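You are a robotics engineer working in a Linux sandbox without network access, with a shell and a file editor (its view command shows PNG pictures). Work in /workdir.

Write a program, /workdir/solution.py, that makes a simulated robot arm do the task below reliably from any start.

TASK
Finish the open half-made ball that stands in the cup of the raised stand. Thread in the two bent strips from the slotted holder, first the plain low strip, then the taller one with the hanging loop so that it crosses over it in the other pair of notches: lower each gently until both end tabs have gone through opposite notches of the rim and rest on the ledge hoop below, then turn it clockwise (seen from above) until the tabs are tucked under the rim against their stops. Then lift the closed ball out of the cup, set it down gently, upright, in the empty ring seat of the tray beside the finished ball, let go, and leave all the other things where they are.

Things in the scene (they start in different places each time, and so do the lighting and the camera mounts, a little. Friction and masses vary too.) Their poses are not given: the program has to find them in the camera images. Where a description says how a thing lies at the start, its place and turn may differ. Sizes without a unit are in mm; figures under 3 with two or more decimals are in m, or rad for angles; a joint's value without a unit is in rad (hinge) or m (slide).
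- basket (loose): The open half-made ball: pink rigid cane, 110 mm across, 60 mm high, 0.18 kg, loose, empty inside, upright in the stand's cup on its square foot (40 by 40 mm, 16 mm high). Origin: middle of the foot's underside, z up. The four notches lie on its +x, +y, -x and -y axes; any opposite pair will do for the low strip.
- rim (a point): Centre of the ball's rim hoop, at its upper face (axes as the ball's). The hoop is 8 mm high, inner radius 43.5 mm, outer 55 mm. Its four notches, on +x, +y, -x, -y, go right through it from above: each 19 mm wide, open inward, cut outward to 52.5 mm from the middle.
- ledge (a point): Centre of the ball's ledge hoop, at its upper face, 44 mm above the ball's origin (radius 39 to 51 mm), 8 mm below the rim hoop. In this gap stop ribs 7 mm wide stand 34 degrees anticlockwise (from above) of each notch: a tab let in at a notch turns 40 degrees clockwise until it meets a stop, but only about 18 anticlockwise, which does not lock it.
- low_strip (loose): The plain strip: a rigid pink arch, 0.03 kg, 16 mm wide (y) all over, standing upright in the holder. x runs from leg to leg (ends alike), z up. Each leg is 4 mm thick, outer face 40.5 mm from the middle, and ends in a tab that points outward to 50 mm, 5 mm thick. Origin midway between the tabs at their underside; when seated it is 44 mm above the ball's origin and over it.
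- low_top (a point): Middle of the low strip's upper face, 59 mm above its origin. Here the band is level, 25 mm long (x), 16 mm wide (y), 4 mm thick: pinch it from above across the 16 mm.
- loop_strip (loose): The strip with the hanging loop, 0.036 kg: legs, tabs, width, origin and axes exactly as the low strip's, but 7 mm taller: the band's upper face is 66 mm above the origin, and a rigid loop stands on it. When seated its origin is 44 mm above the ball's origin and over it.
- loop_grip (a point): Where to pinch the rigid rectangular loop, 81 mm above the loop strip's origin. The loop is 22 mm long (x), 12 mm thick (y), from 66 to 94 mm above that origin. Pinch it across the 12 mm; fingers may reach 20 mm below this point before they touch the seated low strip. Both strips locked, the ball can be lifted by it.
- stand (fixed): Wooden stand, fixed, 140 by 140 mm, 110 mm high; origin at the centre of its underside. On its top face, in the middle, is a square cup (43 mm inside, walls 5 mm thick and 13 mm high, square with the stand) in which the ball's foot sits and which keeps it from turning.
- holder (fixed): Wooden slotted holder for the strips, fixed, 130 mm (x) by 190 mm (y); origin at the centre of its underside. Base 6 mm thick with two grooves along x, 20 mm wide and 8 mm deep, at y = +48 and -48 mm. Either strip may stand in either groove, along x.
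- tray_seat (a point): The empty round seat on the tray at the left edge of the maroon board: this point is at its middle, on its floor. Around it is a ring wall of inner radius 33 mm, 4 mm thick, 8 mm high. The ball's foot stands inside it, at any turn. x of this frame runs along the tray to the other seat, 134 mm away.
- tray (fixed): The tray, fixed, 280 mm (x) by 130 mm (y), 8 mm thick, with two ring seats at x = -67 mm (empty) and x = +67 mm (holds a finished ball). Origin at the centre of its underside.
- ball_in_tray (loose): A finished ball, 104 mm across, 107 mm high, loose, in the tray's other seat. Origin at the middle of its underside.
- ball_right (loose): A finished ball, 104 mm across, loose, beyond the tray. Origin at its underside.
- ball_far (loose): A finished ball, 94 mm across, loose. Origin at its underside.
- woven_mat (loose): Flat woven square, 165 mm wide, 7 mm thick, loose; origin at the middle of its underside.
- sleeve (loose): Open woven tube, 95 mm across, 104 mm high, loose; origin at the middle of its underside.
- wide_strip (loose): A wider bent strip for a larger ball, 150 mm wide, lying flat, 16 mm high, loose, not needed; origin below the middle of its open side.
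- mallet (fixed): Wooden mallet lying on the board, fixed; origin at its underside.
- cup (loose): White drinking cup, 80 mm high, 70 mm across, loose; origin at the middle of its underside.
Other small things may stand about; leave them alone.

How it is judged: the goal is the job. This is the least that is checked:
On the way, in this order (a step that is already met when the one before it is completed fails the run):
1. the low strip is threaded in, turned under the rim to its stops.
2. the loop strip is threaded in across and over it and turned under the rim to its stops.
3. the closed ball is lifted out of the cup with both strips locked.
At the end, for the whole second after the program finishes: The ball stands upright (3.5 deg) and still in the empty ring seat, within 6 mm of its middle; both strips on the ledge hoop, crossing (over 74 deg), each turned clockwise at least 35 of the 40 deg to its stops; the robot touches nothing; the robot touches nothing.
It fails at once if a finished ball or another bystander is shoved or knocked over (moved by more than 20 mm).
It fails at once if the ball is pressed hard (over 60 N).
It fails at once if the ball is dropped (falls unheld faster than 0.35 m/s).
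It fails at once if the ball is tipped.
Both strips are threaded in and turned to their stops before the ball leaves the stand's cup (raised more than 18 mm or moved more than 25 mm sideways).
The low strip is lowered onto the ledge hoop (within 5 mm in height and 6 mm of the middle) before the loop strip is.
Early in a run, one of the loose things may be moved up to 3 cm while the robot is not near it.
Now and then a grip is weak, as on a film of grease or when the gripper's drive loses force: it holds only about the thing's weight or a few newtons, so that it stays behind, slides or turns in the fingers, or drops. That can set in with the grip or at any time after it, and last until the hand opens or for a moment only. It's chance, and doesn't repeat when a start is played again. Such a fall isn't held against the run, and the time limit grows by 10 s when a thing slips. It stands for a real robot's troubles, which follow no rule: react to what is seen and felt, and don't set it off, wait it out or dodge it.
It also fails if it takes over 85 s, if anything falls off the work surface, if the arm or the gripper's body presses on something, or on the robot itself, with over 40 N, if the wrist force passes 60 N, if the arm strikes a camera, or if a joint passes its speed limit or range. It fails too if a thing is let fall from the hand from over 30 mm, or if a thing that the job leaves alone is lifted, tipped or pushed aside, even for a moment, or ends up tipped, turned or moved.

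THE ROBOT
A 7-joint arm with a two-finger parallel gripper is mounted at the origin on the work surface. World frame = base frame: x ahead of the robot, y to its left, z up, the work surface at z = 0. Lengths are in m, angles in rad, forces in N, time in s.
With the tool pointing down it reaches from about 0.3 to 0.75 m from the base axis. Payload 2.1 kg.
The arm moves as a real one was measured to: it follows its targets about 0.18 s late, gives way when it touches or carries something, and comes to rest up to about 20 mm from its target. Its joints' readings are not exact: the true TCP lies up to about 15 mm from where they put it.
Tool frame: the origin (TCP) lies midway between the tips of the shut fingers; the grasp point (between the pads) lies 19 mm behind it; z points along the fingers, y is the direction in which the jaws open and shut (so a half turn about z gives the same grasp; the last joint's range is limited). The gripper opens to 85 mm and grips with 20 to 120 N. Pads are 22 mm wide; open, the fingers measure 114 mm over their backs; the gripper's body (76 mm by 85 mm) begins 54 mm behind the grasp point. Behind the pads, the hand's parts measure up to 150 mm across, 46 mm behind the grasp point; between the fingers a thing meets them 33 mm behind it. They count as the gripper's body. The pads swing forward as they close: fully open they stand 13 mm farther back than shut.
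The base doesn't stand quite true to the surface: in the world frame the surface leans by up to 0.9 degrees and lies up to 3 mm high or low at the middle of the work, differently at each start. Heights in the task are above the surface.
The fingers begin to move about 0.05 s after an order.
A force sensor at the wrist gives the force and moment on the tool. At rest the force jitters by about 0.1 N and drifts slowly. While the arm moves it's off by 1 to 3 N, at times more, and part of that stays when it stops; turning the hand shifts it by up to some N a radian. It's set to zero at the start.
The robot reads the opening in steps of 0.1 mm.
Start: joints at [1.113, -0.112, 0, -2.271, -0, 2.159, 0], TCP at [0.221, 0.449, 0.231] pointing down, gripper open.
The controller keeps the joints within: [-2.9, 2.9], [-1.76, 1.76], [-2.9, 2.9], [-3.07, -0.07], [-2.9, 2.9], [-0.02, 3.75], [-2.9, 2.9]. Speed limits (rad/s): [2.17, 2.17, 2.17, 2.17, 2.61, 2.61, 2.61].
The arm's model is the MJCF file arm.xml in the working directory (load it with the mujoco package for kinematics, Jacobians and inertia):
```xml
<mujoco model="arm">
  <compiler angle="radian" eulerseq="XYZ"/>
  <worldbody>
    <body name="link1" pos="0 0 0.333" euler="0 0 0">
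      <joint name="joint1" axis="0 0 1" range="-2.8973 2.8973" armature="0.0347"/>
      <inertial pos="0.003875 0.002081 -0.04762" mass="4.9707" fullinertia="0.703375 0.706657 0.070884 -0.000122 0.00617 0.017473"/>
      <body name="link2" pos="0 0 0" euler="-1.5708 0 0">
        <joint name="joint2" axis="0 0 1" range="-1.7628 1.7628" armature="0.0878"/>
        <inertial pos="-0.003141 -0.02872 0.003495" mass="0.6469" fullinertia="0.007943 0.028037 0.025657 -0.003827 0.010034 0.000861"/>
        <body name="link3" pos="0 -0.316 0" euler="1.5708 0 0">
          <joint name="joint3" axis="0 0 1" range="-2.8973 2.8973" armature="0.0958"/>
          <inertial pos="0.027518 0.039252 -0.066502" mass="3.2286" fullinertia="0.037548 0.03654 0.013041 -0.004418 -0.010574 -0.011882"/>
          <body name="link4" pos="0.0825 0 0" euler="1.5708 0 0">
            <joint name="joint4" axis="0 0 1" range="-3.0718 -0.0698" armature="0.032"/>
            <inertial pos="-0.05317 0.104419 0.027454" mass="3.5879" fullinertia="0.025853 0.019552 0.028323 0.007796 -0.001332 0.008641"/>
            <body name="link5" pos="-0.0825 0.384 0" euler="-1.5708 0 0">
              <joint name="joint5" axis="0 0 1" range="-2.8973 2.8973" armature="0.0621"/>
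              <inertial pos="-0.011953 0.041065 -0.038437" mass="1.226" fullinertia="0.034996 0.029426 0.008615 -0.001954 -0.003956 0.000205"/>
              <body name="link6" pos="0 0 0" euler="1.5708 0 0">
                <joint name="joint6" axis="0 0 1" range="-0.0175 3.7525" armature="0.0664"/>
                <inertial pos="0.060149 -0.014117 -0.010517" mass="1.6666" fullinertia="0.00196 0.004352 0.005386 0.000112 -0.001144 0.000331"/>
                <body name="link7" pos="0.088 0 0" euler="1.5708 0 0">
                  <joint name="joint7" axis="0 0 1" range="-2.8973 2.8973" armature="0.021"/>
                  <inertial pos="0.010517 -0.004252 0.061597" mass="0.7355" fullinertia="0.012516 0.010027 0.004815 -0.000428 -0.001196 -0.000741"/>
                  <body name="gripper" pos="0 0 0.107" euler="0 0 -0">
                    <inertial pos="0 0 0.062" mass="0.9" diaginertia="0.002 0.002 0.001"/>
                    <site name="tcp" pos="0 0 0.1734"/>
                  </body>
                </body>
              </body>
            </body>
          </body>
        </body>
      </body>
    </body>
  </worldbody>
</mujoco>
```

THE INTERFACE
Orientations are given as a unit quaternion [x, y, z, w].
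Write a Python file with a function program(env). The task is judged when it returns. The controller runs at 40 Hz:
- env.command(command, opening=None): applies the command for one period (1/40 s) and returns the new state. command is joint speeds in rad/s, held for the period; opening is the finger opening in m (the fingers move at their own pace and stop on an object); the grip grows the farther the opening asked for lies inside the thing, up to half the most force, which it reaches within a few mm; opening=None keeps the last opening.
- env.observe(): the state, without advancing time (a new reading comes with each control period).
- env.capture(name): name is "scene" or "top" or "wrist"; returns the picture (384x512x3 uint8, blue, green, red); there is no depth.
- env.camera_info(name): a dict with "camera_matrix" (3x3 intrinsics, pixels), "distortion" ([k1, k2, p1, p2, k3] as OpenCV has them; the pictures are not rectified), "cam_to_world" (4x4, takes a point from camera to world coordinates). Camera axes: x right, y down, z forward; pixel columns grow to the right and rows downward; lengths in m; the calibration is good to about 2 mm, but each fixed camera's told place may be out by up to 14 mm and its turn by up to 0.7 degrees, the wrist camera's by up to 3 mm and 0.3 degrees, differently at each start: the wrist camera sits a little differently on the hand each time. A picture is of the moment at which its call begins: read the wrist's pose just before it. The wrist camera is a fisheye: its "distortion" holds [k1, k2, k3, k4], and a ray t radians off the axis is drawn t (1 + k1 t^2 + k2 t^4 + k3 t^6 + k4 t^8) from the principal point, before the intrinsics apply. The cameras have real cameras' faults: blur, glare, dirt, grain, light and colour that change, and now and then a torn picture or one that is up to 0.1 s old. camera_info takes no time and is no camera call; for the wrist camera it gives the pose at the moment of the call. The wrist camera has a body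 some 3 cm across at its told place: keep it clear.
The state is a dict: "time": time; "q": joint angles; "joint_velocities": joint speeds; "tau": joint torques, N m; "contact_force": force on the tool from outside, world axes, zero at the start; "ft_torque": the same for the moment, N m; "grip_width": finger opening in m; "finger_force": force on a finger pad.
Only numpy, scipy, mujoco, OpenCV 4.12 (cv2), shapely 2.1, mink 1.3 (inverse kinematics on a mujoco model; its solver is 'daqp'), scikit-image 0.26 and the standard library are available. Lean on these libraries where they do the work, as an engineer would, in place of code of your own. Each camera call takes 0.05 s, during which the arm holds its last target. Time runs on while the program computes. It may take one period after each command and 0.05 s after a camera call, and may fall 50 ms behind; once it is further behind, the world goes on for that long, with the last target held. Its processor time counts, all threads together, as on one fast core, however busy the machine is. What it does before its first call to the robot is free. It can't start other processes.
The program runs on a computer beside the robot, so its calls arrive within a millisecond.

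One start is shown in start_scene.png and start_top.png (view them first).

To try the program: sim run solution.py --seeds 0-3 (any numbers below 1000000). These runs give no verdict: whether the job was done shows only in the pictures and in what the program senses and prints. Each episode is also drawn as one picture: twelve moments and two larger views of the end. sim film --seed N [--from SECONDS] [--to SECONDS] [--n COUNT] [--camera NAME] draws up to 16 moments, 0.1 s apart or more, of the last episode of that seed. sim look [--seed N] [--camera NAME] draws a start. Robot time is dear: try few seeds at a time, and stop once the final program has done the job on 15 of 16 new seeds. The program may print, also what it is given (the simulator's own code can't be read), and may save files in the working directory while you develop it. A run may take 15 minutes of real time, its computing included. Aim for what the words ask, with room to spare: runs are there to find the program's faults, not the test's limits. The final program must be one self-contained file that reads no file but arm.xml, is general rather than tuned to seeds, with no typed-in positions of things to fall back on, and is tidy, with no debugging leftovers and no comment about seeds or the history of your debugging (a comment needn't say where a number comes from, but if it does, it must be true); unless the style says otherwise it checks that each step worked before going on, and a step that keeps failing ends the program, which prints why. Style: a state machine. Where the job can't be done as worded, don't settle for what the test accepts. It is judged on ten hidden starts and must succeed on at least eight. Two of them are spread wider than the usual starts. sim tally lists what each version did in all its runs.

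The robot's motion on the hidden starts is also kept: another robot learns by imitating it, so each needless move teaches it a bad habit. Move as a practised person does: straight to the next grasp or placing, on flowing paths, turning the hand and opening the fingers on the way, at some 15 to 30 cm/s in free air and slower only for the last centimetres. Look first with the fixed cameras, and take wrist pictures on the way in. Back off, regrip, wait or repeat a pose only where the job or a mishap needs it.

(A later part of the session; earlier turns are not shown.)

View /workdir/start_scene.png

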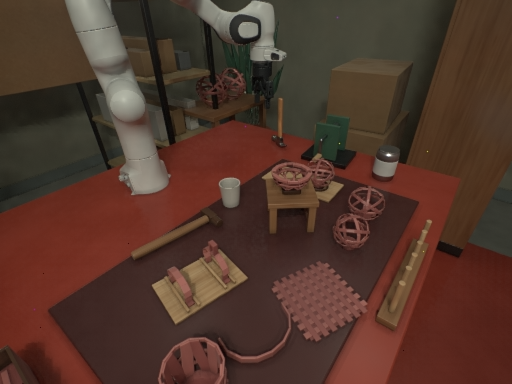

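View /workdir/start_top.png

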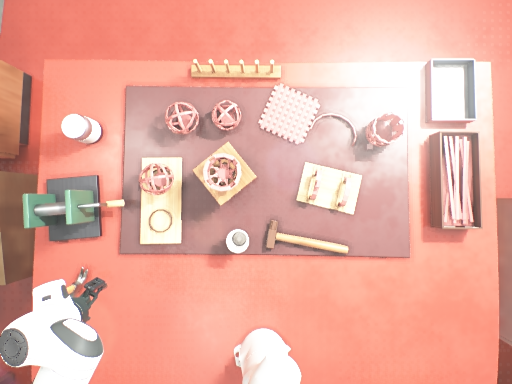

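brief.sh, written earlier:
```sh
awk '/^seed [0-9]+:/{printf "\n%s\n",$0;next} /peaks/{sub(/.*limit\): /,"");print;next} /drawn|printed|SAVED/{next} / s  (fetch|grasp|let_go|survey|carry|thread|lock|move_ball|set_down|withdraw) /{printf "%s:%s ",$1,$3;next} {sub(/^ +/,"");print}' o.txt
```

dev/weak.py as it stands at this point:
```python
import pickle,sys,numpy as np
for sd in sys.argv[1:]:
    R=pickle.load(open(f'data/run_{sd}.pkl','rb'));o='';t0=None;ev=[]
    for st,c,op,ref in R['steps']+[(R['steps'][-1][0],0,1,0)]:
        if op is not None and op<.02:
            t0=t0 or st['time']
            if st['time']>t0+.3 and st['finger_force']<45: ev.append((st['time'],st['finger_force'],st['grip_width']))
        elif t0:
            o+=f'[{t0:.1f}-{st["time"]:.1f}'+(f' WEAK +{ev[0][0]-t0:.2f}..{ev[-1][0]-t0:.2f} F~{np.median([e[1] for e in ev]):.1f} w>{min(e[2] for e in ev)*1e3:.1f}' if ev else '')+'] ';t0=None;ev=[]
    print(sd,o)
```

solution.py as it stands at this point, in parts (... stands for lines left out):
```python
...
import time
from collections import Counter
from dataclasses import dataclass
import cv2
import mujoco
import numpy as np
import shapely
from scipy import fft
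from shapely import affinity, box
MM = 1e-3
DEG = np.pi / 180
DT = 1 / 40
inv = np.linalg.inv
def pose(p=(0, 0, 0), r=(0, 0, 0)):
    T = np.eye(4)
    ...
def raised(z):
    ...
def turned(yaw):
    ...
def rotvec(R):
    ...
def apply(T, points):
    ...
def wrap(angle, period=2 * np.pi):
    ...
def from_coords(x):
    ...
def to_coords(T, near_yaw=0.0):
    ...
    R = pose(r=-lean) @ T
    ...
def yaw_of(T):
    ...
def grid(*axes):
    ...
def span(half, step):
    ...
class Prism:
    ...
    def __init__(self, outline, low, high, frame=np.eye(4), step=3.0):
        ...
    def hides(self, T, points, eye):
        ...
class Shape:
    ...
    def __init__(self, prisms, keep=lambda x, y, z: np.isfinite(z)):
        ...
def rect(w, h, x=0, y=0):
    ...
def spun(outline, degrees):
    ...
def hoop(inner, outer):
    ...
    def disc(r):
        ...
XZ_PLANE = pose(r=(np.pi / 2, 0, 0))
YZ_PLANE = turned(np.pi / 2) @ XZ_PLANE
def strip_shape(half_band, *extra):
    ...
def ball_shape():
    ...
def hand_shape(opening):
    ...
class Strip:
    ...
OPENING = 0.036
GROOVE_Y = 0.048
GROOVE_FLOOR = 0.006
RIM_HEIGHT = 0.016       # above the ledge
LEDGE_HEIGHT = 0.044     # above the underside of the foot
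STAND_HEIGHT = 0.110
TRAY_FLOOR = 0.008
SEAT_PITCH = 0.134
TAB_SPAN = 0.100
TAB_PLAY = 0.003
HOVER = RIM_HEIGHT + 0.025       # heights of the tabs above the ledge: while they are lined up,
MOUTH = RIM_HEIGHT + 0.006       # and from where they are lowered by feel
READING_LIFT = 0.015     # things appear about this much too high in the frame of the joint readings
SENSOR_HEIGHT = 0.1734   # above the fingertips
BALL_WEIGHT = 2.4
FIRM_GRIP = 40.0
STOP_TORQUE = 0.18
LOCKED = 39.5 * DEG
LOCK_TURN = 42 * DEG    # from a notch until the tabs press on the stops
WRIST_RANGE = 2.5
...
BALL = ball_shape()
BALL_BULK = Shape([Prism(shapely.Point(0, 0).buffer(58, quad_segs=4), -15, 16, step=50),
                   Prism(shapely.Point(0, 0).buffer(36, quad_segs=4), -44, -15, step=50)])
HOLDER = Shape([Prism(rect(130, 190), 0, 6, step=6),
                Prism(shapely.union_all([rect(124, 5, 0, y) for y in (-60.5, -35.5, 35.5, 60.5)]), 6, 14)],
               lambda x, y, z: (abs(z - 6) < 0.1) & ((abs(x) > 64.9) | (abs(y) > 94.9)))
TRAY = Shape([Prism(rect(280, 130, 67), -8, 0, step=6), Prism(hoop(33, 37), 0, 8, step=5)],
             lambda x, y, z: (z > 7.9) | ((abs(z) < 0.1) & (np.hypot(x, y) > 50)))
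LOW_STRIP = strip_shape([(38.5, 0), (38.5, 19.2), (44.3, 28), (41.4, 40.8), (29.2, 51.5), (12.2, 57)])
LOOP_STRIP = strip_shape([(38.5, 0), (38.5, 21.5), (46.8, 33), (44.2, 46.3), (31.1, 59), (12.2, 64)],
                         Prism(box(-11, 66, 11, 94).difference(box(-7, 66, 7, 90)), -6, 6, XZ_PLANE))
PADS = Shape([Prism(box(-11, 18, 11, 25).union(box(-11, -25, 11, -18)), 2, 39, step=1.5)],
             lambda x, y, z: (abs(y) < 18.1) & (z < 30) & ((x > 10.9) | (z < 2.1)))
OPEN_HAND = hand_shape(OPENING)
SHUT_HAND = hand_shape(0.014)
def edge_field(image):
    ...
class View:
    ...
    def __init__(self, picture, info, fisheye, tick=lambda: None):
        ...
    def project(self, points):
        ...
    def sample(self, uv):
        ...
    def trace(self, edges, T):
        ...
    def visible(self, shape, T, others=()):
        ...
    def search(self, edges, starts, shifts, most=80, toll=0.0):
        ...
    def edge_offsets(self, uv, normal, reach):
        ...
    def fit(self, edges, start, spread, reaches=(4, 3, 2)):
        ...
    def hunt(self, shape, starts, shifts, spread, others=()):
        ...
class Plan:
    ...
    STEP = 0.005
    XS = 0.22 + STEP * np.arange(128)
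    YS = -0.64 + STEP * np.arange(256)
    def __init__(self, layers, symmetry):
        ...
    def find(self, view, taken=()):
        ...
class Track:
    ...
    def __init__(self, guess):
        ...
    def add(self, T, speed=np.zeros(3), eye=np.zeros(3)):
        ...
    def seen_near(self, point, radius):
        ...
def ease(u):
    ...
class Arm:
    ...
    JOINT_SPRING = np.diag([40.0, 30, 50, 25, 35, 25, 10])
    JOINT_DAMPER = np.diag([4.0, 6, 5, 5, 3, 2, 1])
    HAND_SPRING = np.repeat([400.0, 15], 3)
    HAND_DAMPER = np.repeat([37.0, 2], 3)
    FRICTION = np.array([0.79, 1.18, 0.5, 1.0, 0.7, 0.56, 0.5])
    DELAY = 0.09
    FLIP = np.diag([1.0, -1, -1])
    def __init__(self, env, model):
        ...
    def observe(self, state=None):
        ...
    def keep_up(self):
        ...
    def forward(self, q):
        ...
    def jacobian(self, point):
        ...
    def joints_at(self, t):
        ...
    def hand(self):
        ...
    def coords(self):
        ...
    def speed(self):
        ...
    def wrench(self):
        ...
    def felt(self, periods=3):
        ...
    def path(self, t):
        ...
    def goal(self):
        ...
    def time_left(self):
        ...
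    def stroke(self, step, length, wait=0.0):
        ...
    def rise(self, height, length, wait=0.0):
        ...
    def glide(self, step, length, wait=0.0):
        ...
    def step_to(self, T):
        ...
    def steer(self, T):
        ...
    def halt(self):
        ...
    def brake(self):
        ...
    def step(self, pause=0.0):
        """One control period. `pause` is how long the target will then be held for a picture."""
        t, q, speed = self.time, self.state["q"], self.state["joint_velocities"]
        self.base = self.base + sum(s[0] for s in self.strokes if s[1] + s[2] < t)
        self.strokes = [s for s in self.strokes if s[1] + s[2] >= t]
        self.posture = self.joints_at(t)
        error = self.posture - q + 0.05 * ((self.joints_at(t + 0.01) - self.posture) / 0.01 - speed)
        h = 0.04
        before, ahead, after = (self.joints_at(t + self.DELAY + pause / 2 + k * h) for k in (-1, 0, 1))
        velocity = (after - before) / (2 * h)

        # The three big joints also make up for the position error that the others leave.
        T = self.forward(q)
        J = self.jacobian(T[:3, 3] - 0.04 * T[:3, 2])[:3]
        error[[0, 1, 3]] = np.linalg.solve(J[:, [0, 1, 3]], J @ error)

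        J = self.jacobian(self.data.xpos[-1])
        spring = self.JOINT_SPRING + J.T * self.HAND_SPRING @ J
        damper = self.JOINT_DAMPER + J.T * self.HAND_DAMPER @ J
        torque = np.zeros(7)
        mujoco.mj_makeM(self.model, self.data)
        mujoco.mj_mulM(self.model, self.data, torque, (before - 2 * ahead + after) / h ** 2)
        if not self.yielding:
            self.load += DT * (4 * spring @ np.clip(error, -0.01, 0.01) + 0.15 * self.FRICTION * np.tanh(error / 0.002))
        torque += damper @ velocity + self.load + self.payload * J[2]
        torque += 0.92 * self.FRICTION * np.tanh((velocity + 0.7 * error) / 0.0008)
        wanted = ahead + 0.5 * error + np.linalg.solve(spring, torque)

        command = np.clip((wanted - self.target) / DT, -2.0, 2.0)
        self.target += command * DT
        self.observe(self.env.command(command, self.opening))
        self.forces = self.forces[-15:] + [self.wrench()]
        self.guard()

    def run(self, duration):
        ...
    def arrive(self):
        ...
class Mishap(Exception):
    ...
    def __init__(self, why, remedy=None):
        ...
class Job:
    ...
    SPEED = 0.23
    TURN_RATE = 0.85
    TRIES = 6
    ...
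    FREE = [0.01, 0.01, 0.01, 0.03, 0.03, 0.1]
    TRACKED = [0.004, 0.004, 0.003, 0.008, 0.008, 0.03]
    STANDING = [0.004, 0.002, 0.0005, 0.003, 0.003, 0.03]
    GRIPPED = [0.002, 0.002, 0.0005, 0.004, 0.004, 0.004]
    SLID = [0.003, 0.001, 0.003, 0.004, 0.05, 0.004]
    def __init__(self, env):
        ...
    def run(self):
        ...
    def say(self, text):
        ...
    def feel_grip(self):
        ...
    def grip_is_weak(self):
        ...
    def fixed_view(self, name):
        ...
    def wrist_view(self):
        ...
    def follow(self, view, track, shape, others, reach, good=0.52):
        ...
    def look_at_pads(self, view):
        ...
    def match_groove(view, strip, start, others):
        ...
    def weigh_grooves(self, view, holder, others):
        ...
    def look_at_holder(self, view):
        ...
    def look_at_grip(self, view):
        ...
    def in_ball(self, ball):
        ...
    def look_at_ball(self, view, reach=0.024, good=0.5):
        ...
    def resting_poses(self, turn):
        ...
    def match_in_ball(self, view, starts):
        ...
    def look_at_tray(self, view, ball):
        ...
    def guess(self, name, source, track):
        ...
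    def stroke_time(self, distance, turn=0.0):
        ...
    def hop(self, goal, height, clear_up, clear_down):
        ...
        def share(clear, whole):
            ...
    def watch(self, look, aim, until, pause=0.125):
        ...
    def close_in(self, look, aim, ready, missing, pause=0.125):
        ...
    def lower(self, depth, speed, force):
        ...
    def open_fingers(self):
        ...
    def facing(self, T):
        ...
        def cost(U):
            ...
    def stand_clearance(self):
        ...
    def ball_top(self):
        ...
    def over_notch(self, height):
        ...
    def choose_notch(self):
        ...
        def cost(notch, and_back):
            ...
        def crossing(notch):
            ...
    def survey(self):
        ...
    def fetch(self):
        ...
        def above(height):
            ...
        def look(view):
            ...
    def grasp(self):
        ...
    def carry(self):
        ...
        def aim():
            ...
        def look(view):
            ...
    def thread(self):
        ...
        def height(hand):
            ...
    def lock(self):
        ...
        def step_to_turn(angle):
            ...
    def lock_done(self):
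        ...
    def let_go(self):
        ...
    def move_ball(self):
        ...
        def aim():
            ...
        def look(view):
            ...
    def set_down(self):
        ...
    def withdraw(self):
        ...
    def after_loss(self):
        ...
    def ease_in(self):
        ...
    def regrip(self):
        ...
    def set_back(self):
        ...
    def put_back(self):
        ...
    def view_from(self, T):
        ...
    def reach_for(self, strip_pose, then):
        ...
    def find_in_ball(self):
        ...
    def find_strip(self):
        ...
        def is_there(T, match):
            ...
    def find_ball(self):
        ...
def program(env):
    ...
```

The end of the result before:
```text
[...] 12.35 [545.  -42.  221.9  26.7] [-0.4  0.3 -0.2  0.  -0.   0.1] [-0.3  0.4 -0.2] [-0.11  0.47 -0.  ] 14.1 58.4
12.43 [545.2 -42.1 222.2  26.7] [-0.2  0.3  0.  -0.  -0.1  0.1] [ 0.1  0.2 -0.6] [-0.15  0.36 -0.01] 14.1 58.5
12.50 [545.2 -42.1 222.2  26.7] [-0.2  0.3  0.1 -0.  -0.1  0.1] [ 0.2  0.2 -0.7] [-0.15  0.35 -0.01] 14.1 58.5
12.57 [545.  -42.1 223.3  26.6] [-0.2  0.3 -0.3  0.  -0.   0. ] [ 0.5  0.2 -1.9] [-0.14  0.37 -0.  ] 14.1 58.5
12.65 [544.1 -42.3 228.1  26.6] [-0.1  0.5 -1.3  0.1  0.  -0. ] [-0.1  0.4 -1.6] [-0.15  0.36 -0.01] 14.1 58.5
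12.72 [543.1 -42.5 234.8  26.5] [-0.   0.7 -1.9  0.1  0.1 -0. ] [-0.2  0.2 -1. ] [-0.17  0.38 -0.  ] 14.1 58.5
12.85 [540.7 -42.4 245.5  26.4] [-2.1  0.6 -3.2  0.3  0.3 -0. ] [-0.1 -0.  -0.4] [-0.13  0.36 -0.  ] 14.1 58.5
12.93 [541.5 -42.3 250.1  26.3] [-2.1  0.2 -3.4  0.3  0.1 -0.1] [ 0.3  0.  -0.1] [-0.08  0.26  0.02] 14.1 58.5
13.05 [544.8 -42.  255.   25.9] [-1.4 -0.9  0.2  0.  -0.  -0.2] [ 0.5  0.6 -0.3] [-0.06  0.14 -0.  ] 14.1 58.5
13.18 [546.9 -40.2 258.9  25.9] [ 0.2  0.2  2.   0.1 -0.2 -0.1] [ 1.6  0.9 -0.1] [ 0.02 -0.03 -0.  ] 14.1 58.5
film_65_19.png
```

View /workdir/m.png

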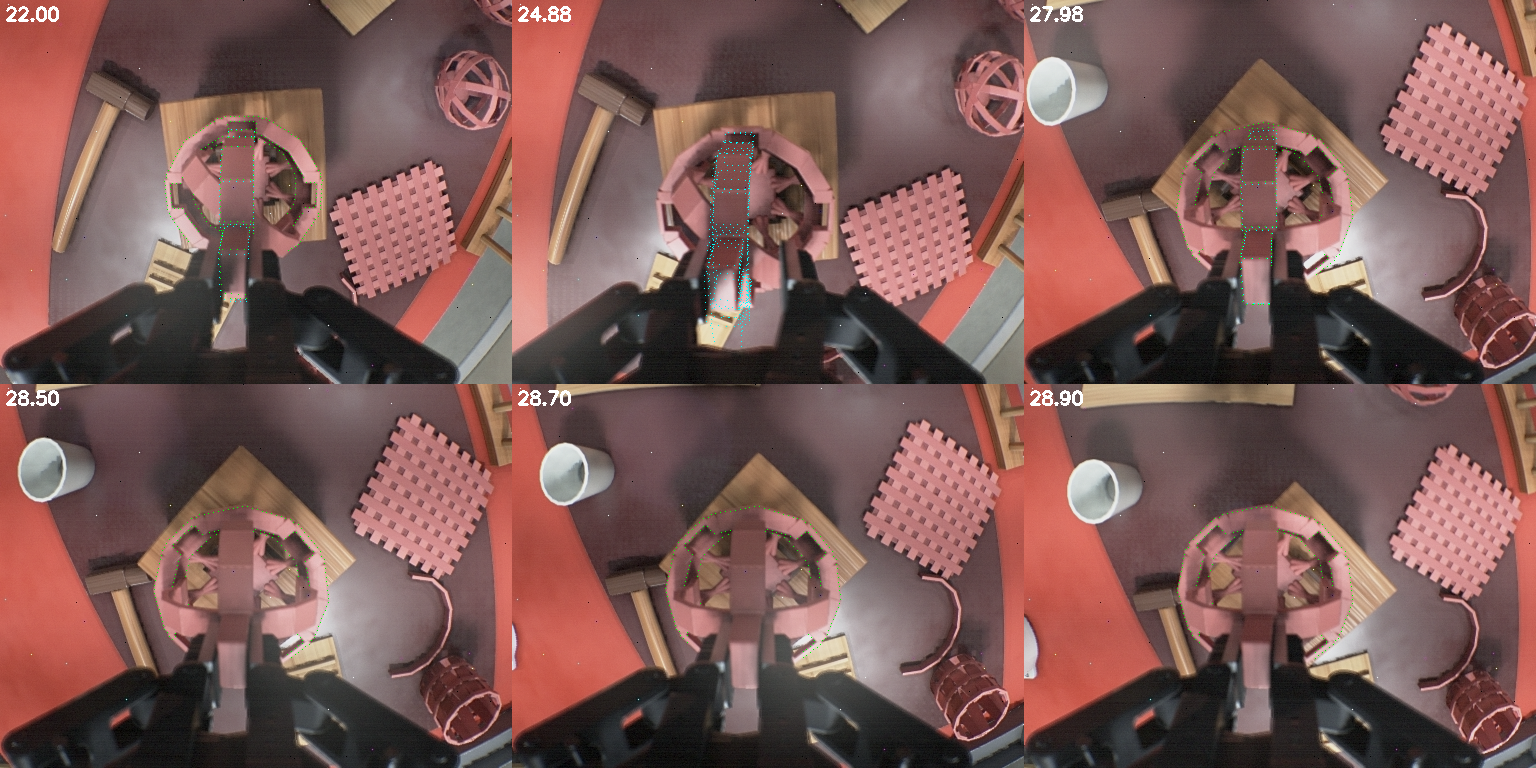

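```bash
cd /workdir && python - <<'E'
s=open('solution.py').read()
a="        if not self.yielding:\n"
assert s.count(a)==1
s=s.replace(a,"        # The load estimate must not grow against something that is in the way.\n        if not self.yielding and np.linalg.norm(self.felt()[:3]) < 7.0:\n")
open('solution.py','w').write(s)
import re,collections
names=collections.Counter(re.findall(r'[A-Za-z_]\w*',re.sub(r'""".*?"""|#.*?\n','',s,flags=re.S)))
defs=set(re.findall(r'def (\w+)',s))|set(re.findall(r'^\s*([A-Z_]+) =',s,flags=re.M))|set(re.findall(r'self\.(\w+) =',s))|set(re.findall(r'^\s+(\w+) = ',s,flags=re.M))
print([d for d in defs if names[d]<2])
E
sim run solution.py --seeds 100-107 > o.txt; sh dev/brief.sh; grep drawn o.txt
```

```text
['program']

seed 100: ran (27.72 s, 0.12 s of it while the program computed)
{'wrist_N': 4.52, 'joint_speed': 0.55}
0.0:survey 0.2:fetch 4.8:grasp 5.1:carry 7.3:thread 8.4 s  mishap: the grip on the low strip is too weak to turn it
8.4 s  regrip (low strip)
8.7 s  mishap: the low strip does not rest on the ledge
8.7 s  find_in_ball (low strip)
10.3 s  the low strip stands 0 mm above the ledge, turned 0.1 deg
11.1:grasp 11.4:lock 13.3 s  turned 42.6 deg
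13.3:let_go 13.4:fetch 15.8:grasp 16.1:carry 18.4:thread 19.4:lock 21.0 s  turned 42.6 deg
21.0:move_ball 24.1:set_down 25.4:withdraw 26.4 s  the ball is 1.3 mm from the seat's middle and leans 0.5 deg
26.4 s  done

seed 101: ran (24.16 s, 0.06 s of it while the program computed)
{'wrist_N': 4.09, 'joint_speed': 0.67}
0.0:survey 0.1:fetch 4.5:grasp 4.7:carry 7.3:thread 8.3:lock 10.3 s  turned 43.2 deg
10.3:let_go 10.4:fetch 12.8:grasp 13.1:carry 16.0:thread 17.0:lock 18.5 s  turned 41.7 deg
18.5:move_ball 20.5:set_down 21.8:withdraw 22.9 s  the ball is 0.7 mm from the seat's middle and leans 1.0 deg
22.9 s  done

seed 102: ran (25.02 s, 0.14 s of it while the program computed)
{'wrist_N': 4.82, 'joint_speed': 0.42}
0.0:survey 0.2:fetch 4.4:grasp 4.6:carry 7.0:thread 8.0:lock 9.9 s  turned 43.0 deg
9.9:let_go 10.1:fetch 13.0:grasp 13.3:carry 16.3:thread 17.3:lock 19.0 s  turned 43.3 deg
19.0:move_ball 21.4:set_down 22.7:withdraw 23.7 s  the ball is 2.0 mm from the seat's middle and leans 1.2 deg
23.7 s  done

seed 103: ran (23.65 s)
{'wrist_N': 5.23, 'joint_speed': 0.68}
0.0:survey 0.1:fetch 4.2:grasp 4.5:carry 6.8:thread 7.8:lock 9.7 s  turned 43.1 deg
9.7:let_go 9.8:fetch 12.2:grasp 12.6:carry 15.2:thread 16.2:lock 17.7 s  turned 42.0 deg
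17.7:move_ball 20.0:set_down 21.3:withdraw 22.4 s  the ball is 2.8 mm from the seat's middle and leans 1.5 deg
22.4 s  done

seed 104: ran (24.47 s, 0.05 s of it while the program computed)
{'wrist_N': 4.43, 'joint_speed': 0.49}
0.0:survey 0.1:fetch 4.7:grasp 5.0:carry 7.6:thread 8.6:lock 10.5 s  turned 43.2 deg
10.5:let_go 10.7:fetch 13.1:grasp 13.3:carry 15.8:thread 16.8:lock 18.4 s  turned 42.9 deg
18.4:move_ball 20.8:set_down 22.1:withdraw 23.2 s  the ball is 1.9 mm from the seat's middle and leans 0.7 deg
23.2 s  done

seed 105: ran (26.67 s, 0.05 s of it while the program computed)
{'wrist_N': 4.4, 'joint_speed': 0.48}
0.0:survey 0.1:fetch 4.3:grasp 4.6:carry 7.4:thread 8.4:lock 10.3 s  turned 43.0 deg
10.3:let_go 10.4:fetch 13.7:grasp 14.0:carry 17.3:thread 18.4 s  mishap: the grip on the loop strip is too weak to turn it
18.4 s  regrip (loop strip)
19.0:grasp 19.3:lock 20.9 s  turned 42.7 deg
20.9:move_ball 23.0:set_down 24.3:withdraw 25.4 s  the ball is 2.1 mm from the seat's middle and leans 1.9 deg
25.4 s  done

seed 106: ran (26.41 s, 0.13 s of it while the program computed)
{'wrist_N': 4.16, 'joint_speed': 0.56}
0.0:survey 0.1:fetch 4.7:grasp 5.0:carry 7.2:thread 8.2:lock 10.1 s  turned 42.7 deg
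10.1:let_go 10.2:fetch 12.9:grasp 13.2:carry 15.8:thread 16.8 s  mishap: the grip on the loop strip is too weak to turn it
16.8 s  regrip (loop strip)
17.4:grasp 17.7:lock 19.4 s  turned 42.5 deg
19.4:move_ball 19.4 s  mishap: the grip is too weak to lift the ball
19.4 s  regrip (loop strip)
19.9:grasp 20.2:move_ball 22.7:set_down 24.1:withdraw 25.1 s  the ball is 0.5 mm from the seat's middle and leans 0.4 deg
25.1 s  done

seed 107: ran (25.34 s, 0.07 s of it while the program computed)
{'wrist_N': 4.92, 'joint_speed': 0.64}
0.0:survey 0.1:fetch 4.9:grasp 5.1:carry 7.6:thread 8.6:lock 10.5 s  turned 42.8 deg
10.5:let_go 10.6:fetch 13.1:grasp 13.4:carry 16.4:thread 17.4:lock 19.0 s  turned 42.8 deg
19.0:move_ball 21.5:set_down 23.0:withdraw 24.0 s  the ball is 1.6 mm from the seat's middle and leans 0.5 deg
24.0 s  done
8 run
seed 100 drawn, picture: /workdir/pics/film_73_100.png
seed 101 drawn, picture: /workdir/pics/film_73_101.png
seed 102 drawn, picture: /workdir/pics/film_73_102.png
seed 103 drawn, picture: /workdir/pics/film_73_103.png
seed 104 drawn, picture: /workdir/pics/film_73_104.png
seed 105 drawn, picture: /workdir/pics/film_73_105.png
seed 106 drawn, picture: /workdir/pics/film_73_106.png
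seed 107 drawn, picture: /workdir/pics/film_73_107.png
```

```bash
cd /workdir && cat > dev/ends.py <<'E'
import cv2,sys,glob,numpy as np,os
out=[]
for s in sys.argv[1:]:
    f=max(glob.glob(f'pics/film_*_{s}.png'),key=os.path.getmtime);im=cv2.imread(f)[675:];im=cv2.resize(im,None,fx=.8,fy=.8,interpolation=cv2.INTER_AREA);cv2.putText(im,s,(5,40),0,.8,(255,255,255),2);out.append(im)
cv2.imwrite('m.png',np.vstack([np.hstack(out[i:i+2]) for i in range(0,len(out),2)]))
E
python dev/ends.py 100 101 102 103 104 105 106 107
cat > dev/an11.py <<'E'
import sys;sys.path.insert(0,'.')
from solution import *
import pickle
M=mujoco.MjModel.from_xml_path('arm.xml');out={0:[],1:[]}
for sd in [0,9,10,12,13,14,15,16,17,18,20,21,23,24,25,26,27]:
    R=pickle.load(open(f'data/run_{sd}.pkl','rb'));S=R['steps']
    class E:
        def observe(s):return S[0][0]
    A=Arm(E(),M);ts=[p[1]['time'] for p in R['pics']]
    for k,who,e,s,T,m,cam in R['fits']:
        n,st,info,im=R['pics'][k]
        if who=='follow' and T[2,3]>.1 and ts[k]-ts[k-1]>1.8 and st['grip_width']<.016 and m>.45:
            H=A.forward(st['q']);d=(inv(T)@H)[2,3]
            if d>.08: continue
            loop=int(d>.06);v=View(im,info,True);v.camera=cam;L=T@turned(yaw_of(inv(T)@H));sh=[LOW_STRIP,LOOP_STRIP][loop]
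            f=lambda P:v.hunt(sh,P,grid(*[span(.004,.001)]*2,[0]),Job.STANDING,[(SHUT_HAND,H),(BALL,T)])[1]
            a=f([L]);b=f([L@raised(.016)]+[L@pose((0,0,.008),(0,q*.16,0)) for q in(1,-1)]);out[loop].append((a,b))
for l in out: x=np.array(out[l]);print(l,x[:,0].round(2),(x[:,1]-x[:,0]).round(2))
E
python dev/an11.py
```

View /workdir/m.png

```text
0 [0.37 0.56 0.6  0.52 0.58 0.58 0.54 0.58 0.57 0.35 0.73 0.52 0.45 0.4
 0.6  0.6  0.59] [ 0.17 -0.03 -0.14  0.04 -0.03 -0.18 -0.04 -0.05 -0.1   0.16 -0.31 -0.05
 -0.07  0.04 -0.08 -0.06 -0.16]
1 [0.34 0.55 0.45 0.59 0.55 0.27 0.48 0.58 0.52 0.57 0.41 0.45 0.54 0.23
 0.58 0.35 0.52 0.58 0.47 0.65] [ 0.08 -0.06 -0.02 -0.15 -0.11 -0.01 -0.03 -0.12 -0.07 -0.12  0.    0.
 -0.16  0.04 -0.12  0.04 -0.14 -0.14 -0.07 -0.15]
```

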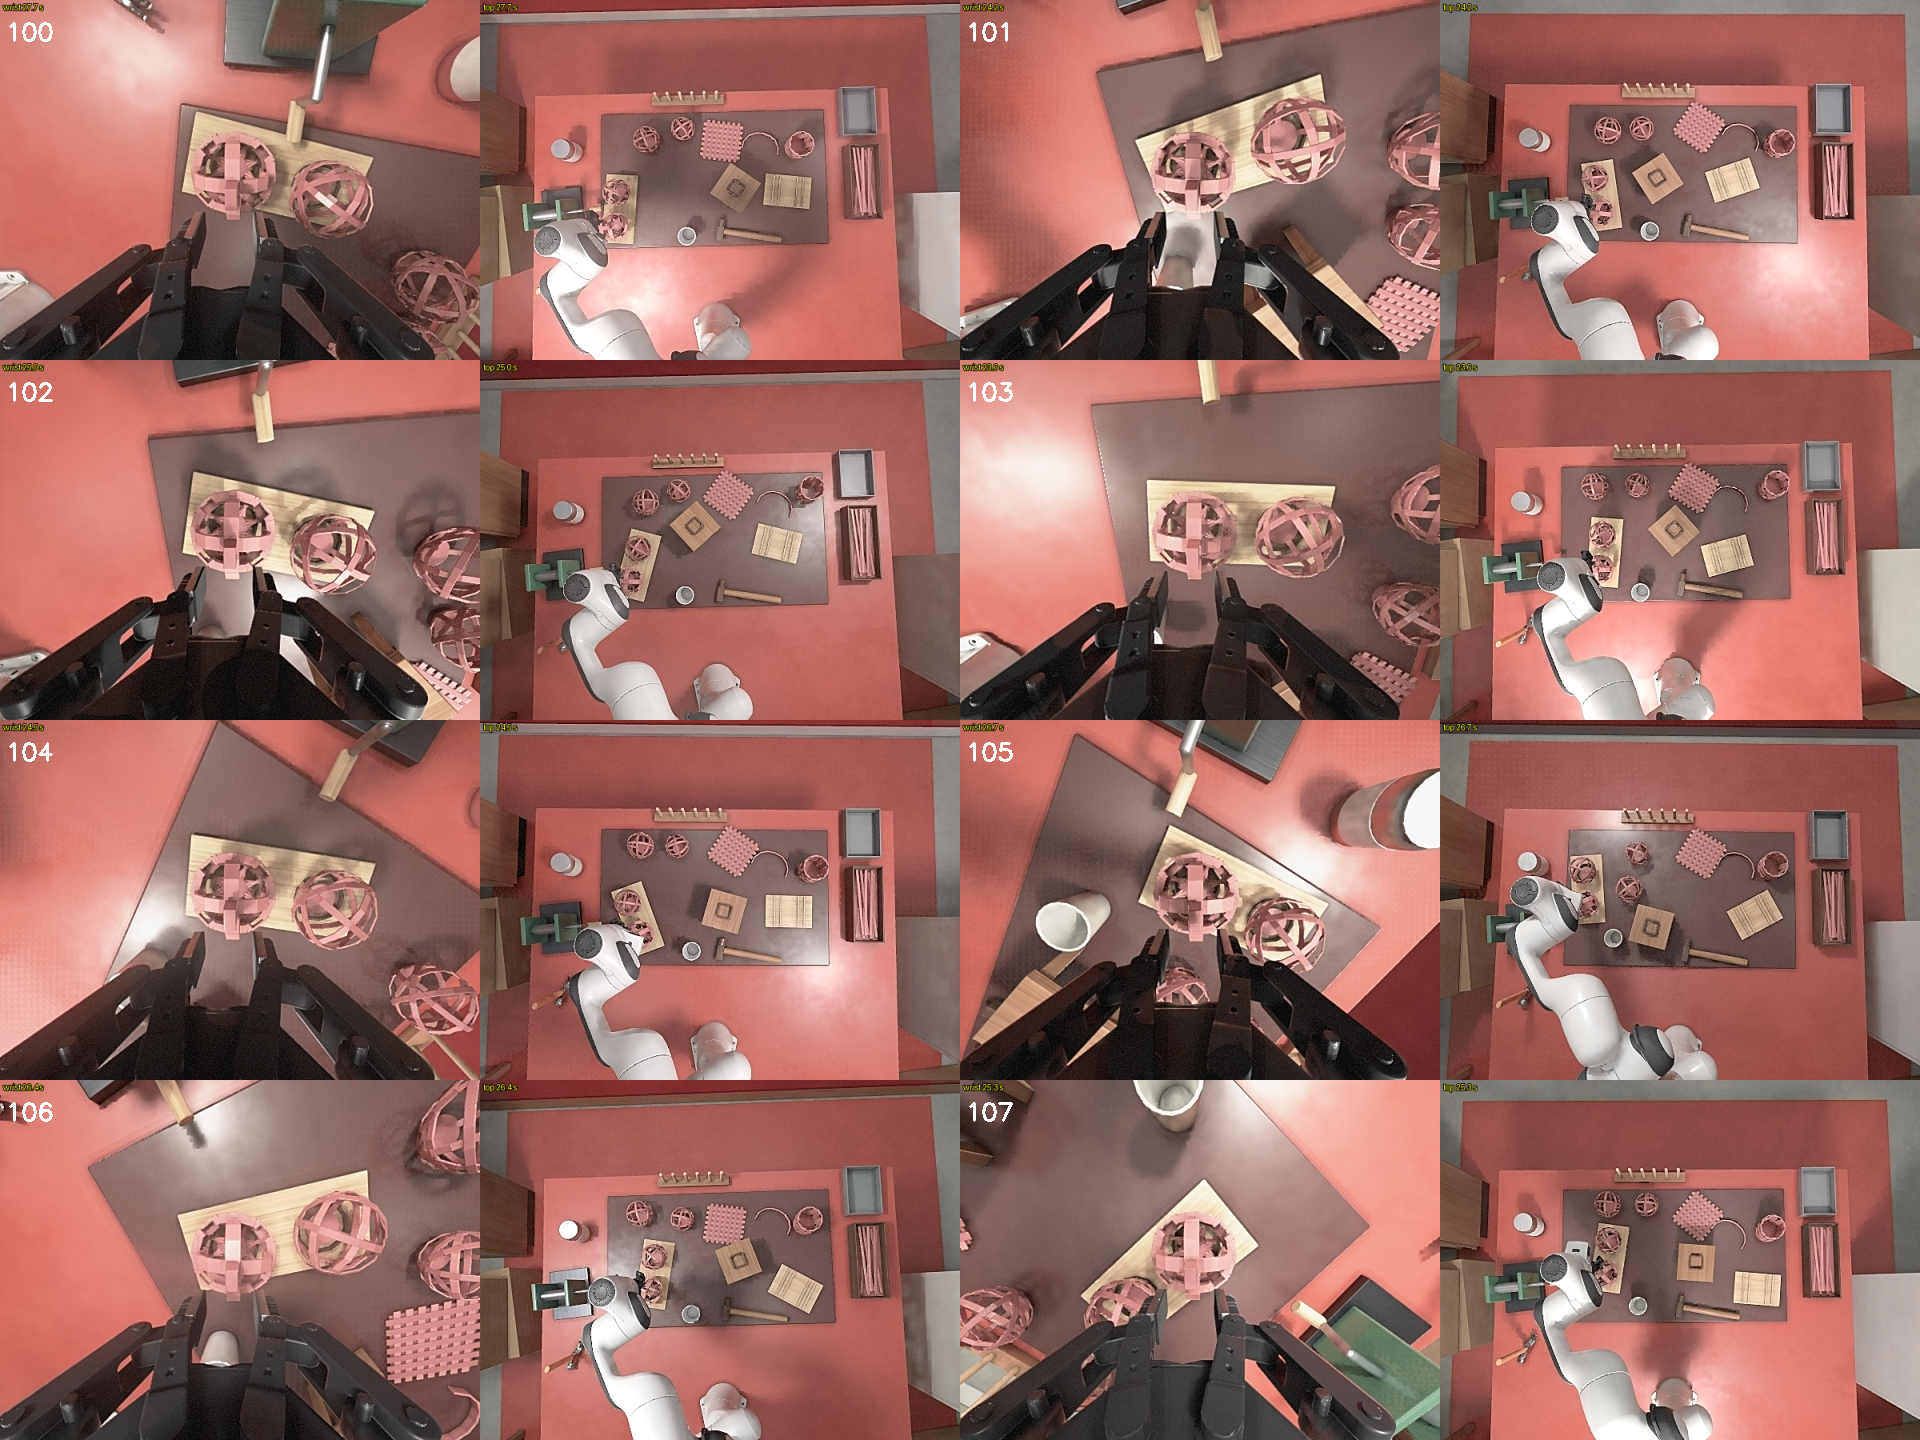

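```bash
cd /workdir && sim run solution.py --seeds 108-115 > o.txt; sh dev/brief.sh; python dev/ends.py 108 109 110 111 112 113 114 115; sim tally | tail -9
```

View /workdir/m.png

```text

seed 108: ran (29.17 s, 0.2 s of it while the program computed)
{'wrist_N': 15.73, 'joint_speed': 0.4}
0.0:survey 0.2:fetch 5.1:grasp 5.8 s  mishap: the fingers missed the low strip
5.8 s  after_loss (low strip)
5.9 s  find_strip (low strip)
8.8:grasp 9.0:carry 11.6:thread 12.7:lock 14.6 s  turned 43.1 deg
14.6:let_go 14.7:fetch 17.3:grasp 17.6:carry 20.1:thread 21.1:lock 22.9 s  turned 43.4 deg
22.9:move_ball 25.6:set_down 26.9:withdraw 27.9 s  the ball is 1.3 mm from the seat's middle and leans 0.6 deg
27.9 s  done

seed 109: ran (25.22 s, 0.2 s of it while the program computed)
{'wrist_N': 4.47, 'joint_speed': 0.41}
0.0:survey 0.2:fetch 4.9:grasp 5.2:carry 7.7:thread 8.7:lock 10.6 s  turned 43.0 deg
10.6:let_go 10.8:fetch 13.5:grasp 13.8:carry 16.7:thread 17.7:lock 19.3 s  turned 42.3 deg
19.3:move_ball 21.6:set_down 22.9:withdraw 23.9 s  the ball is 1.2 mm from the seat's middle and leans 0.7 deg
23.9 s  done

seed 110: ran (24.02 s, 0.17 s of it while the program computed)
{'wrist_N': 5.19, 'joint_speed': 0.46}
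0.0:survey 0.2:fetch 4.5:grasp 4.8:carry 7.2:thread 8.2:lock 10.2 s  turned 43.0 deg
10.2:let_go 10.3:fetch 12.8:grasp 13.1:carry 15.5:thread 16.5:lock 18.1 s  turned 42.7 deg
18.1:move_ball 20.4:set_down 21.7:withdraw 22.7 s  the ball is 1.7 mm from the seat's middle and leans 0.4 deg
22.7 s  done

seed 111: ran (25.44 s, 0.19 s of it while the program computed)
{'wrist_N': 5.17, 'joint_speed': 0.62}
0.0:survey 0.2:fetch 4.8:grasp 5.1:carry 7.7:thread 8.7:lock 10.6 s  turned 43.1 deg
10.6:let_go 10.8:fetch 13.2:grasp 13.5:carry 16.6:thread 17.6:lock 19.3 s  turned 42.9 deg
19.3:move_ball 21.7:set_down 23.1:withdraw 24.1 s  the ball is 2.0 mm from the seat's middle and leans 0.9 deg
24.1 s  done

seed 112: stopped at 4.53 s: the arm or the gripper's body pressed on something with over 40 N (gripper body on low_strip_c12) (4.53 s)
{'wrist_N': 2.13, 'joint_speed': 0.4}
0.0:survey 0.1:fetch 4.3:grasp 
seed 113: ran (24.82 s)
{'wrist_N': 4.53, 'joint_speed': 0.66}
0.0:survey 0.1:fetch 4.2:grasp 4.5:carry 6.9:thread 7.9:lock 9.8 s  turned 43.3 deg
9.8:let_go 10.0:fetch 13.0:grasp 13.3:carry 16.3:thread 17.4:lock 19.0 s  turned 42.2 deg
19.0:move_ball 21.1:set_down 22.5:withdraw 23.5 s  the ball is 1.9 mm from the seat's middle and leans 0.8 deg
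23.5 s  done

seed 114: ran (23.85 s)
{'wrist_N': 4.19, 'joint_speed': 0.65}
0.0:survey 0.1:fetch 4.6:grasp 4.9:carry 7.1:thread 8.1:lock 10.0 s  turned 42.8 deg
10.0:let_go 10.2:fetch 12.6:grasp 12.9:carry 15.4:thread 16.4:lock 18.1 s  turned 42.7 deg
18.1:move_ball 20.1:set_down 21.5:withdraw 22.6 s  the ball is 0.8 mm from the seat's middle and leans 1.0 deg
22.6 s  done

seed 115: ran (25.32 s, 0.05 s of it while the program computed)
{'wrist_N': 5.0, 'joint_speed': 0.45}
0.0:survey 0.1:fetch 4.8:grasp 5.1:carry 8.0:thread 8.9:lock 10.8 s  turned 42.8 deg
10.8:let_go 11.0:fetch 13.4:grasp 13.7:carry 16.1:thread 17.2:lock 18.9 s  turned 43.8 deg
18.9:move_ball 21.6:set_down 23.0:withdraw 24.0 s  the ball is 1.3 mm from the seat's middle and leans 0.4 deg
24.0 s  done
8 run
version 12, dev/recorded.py: 1 runs, on seeds 26; peak wrist force 18 N, highest fall 3 mm, largest shift of a thing to be left alone 0 mm
version 13, dev/recorded.py: 1 runs, on seeds 27; peak wrist force 6 N, highest fall 6 mm, largest shift of a thing to be left alone 0 mm
version 14, dev/recorded.py: 1 runs, on seeds 28; peak wrist force 3 N, highest fall 33 mm, largest shift of a thing to be left alone 0 mm
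version 15, dev/recorded.py: 1 runs, on seeds 25; peak wrist force 5 N, highest fall 3 mm, largest shift of a thing to be left alone 0 mm
version 16, dev/recorded.py: 1 runs, on seeds 26; peak wrist force 5 N, highest fall 3 mm, largest shift of a thing to be left alone 0 mm
version 17, dev/recorded.py: 3 runs, on seeds 11,19,22; peak wrist force 10 N, highest fall 33 mm, largest shift of a thing to be left alone 0 mm
version 18, dev/recorded.py: 1 runs, on seeds 11; peak wrist force 5 N, highest fall 0 mm, largest shift of a thing to be left alone 0 mm
version 19, dev/recorded.py: 1 runs, on seeds 19; peak wrist force 16 N, highest fall 3 mm, largest shift of a thing to be left alone 0 mm
version 20, solution.py as it stands: 16 runs, on seeds 100-115; peak wrist force 16 N, highest fall 3 mm, largest shift of a thing to be left alone 0 mm
```

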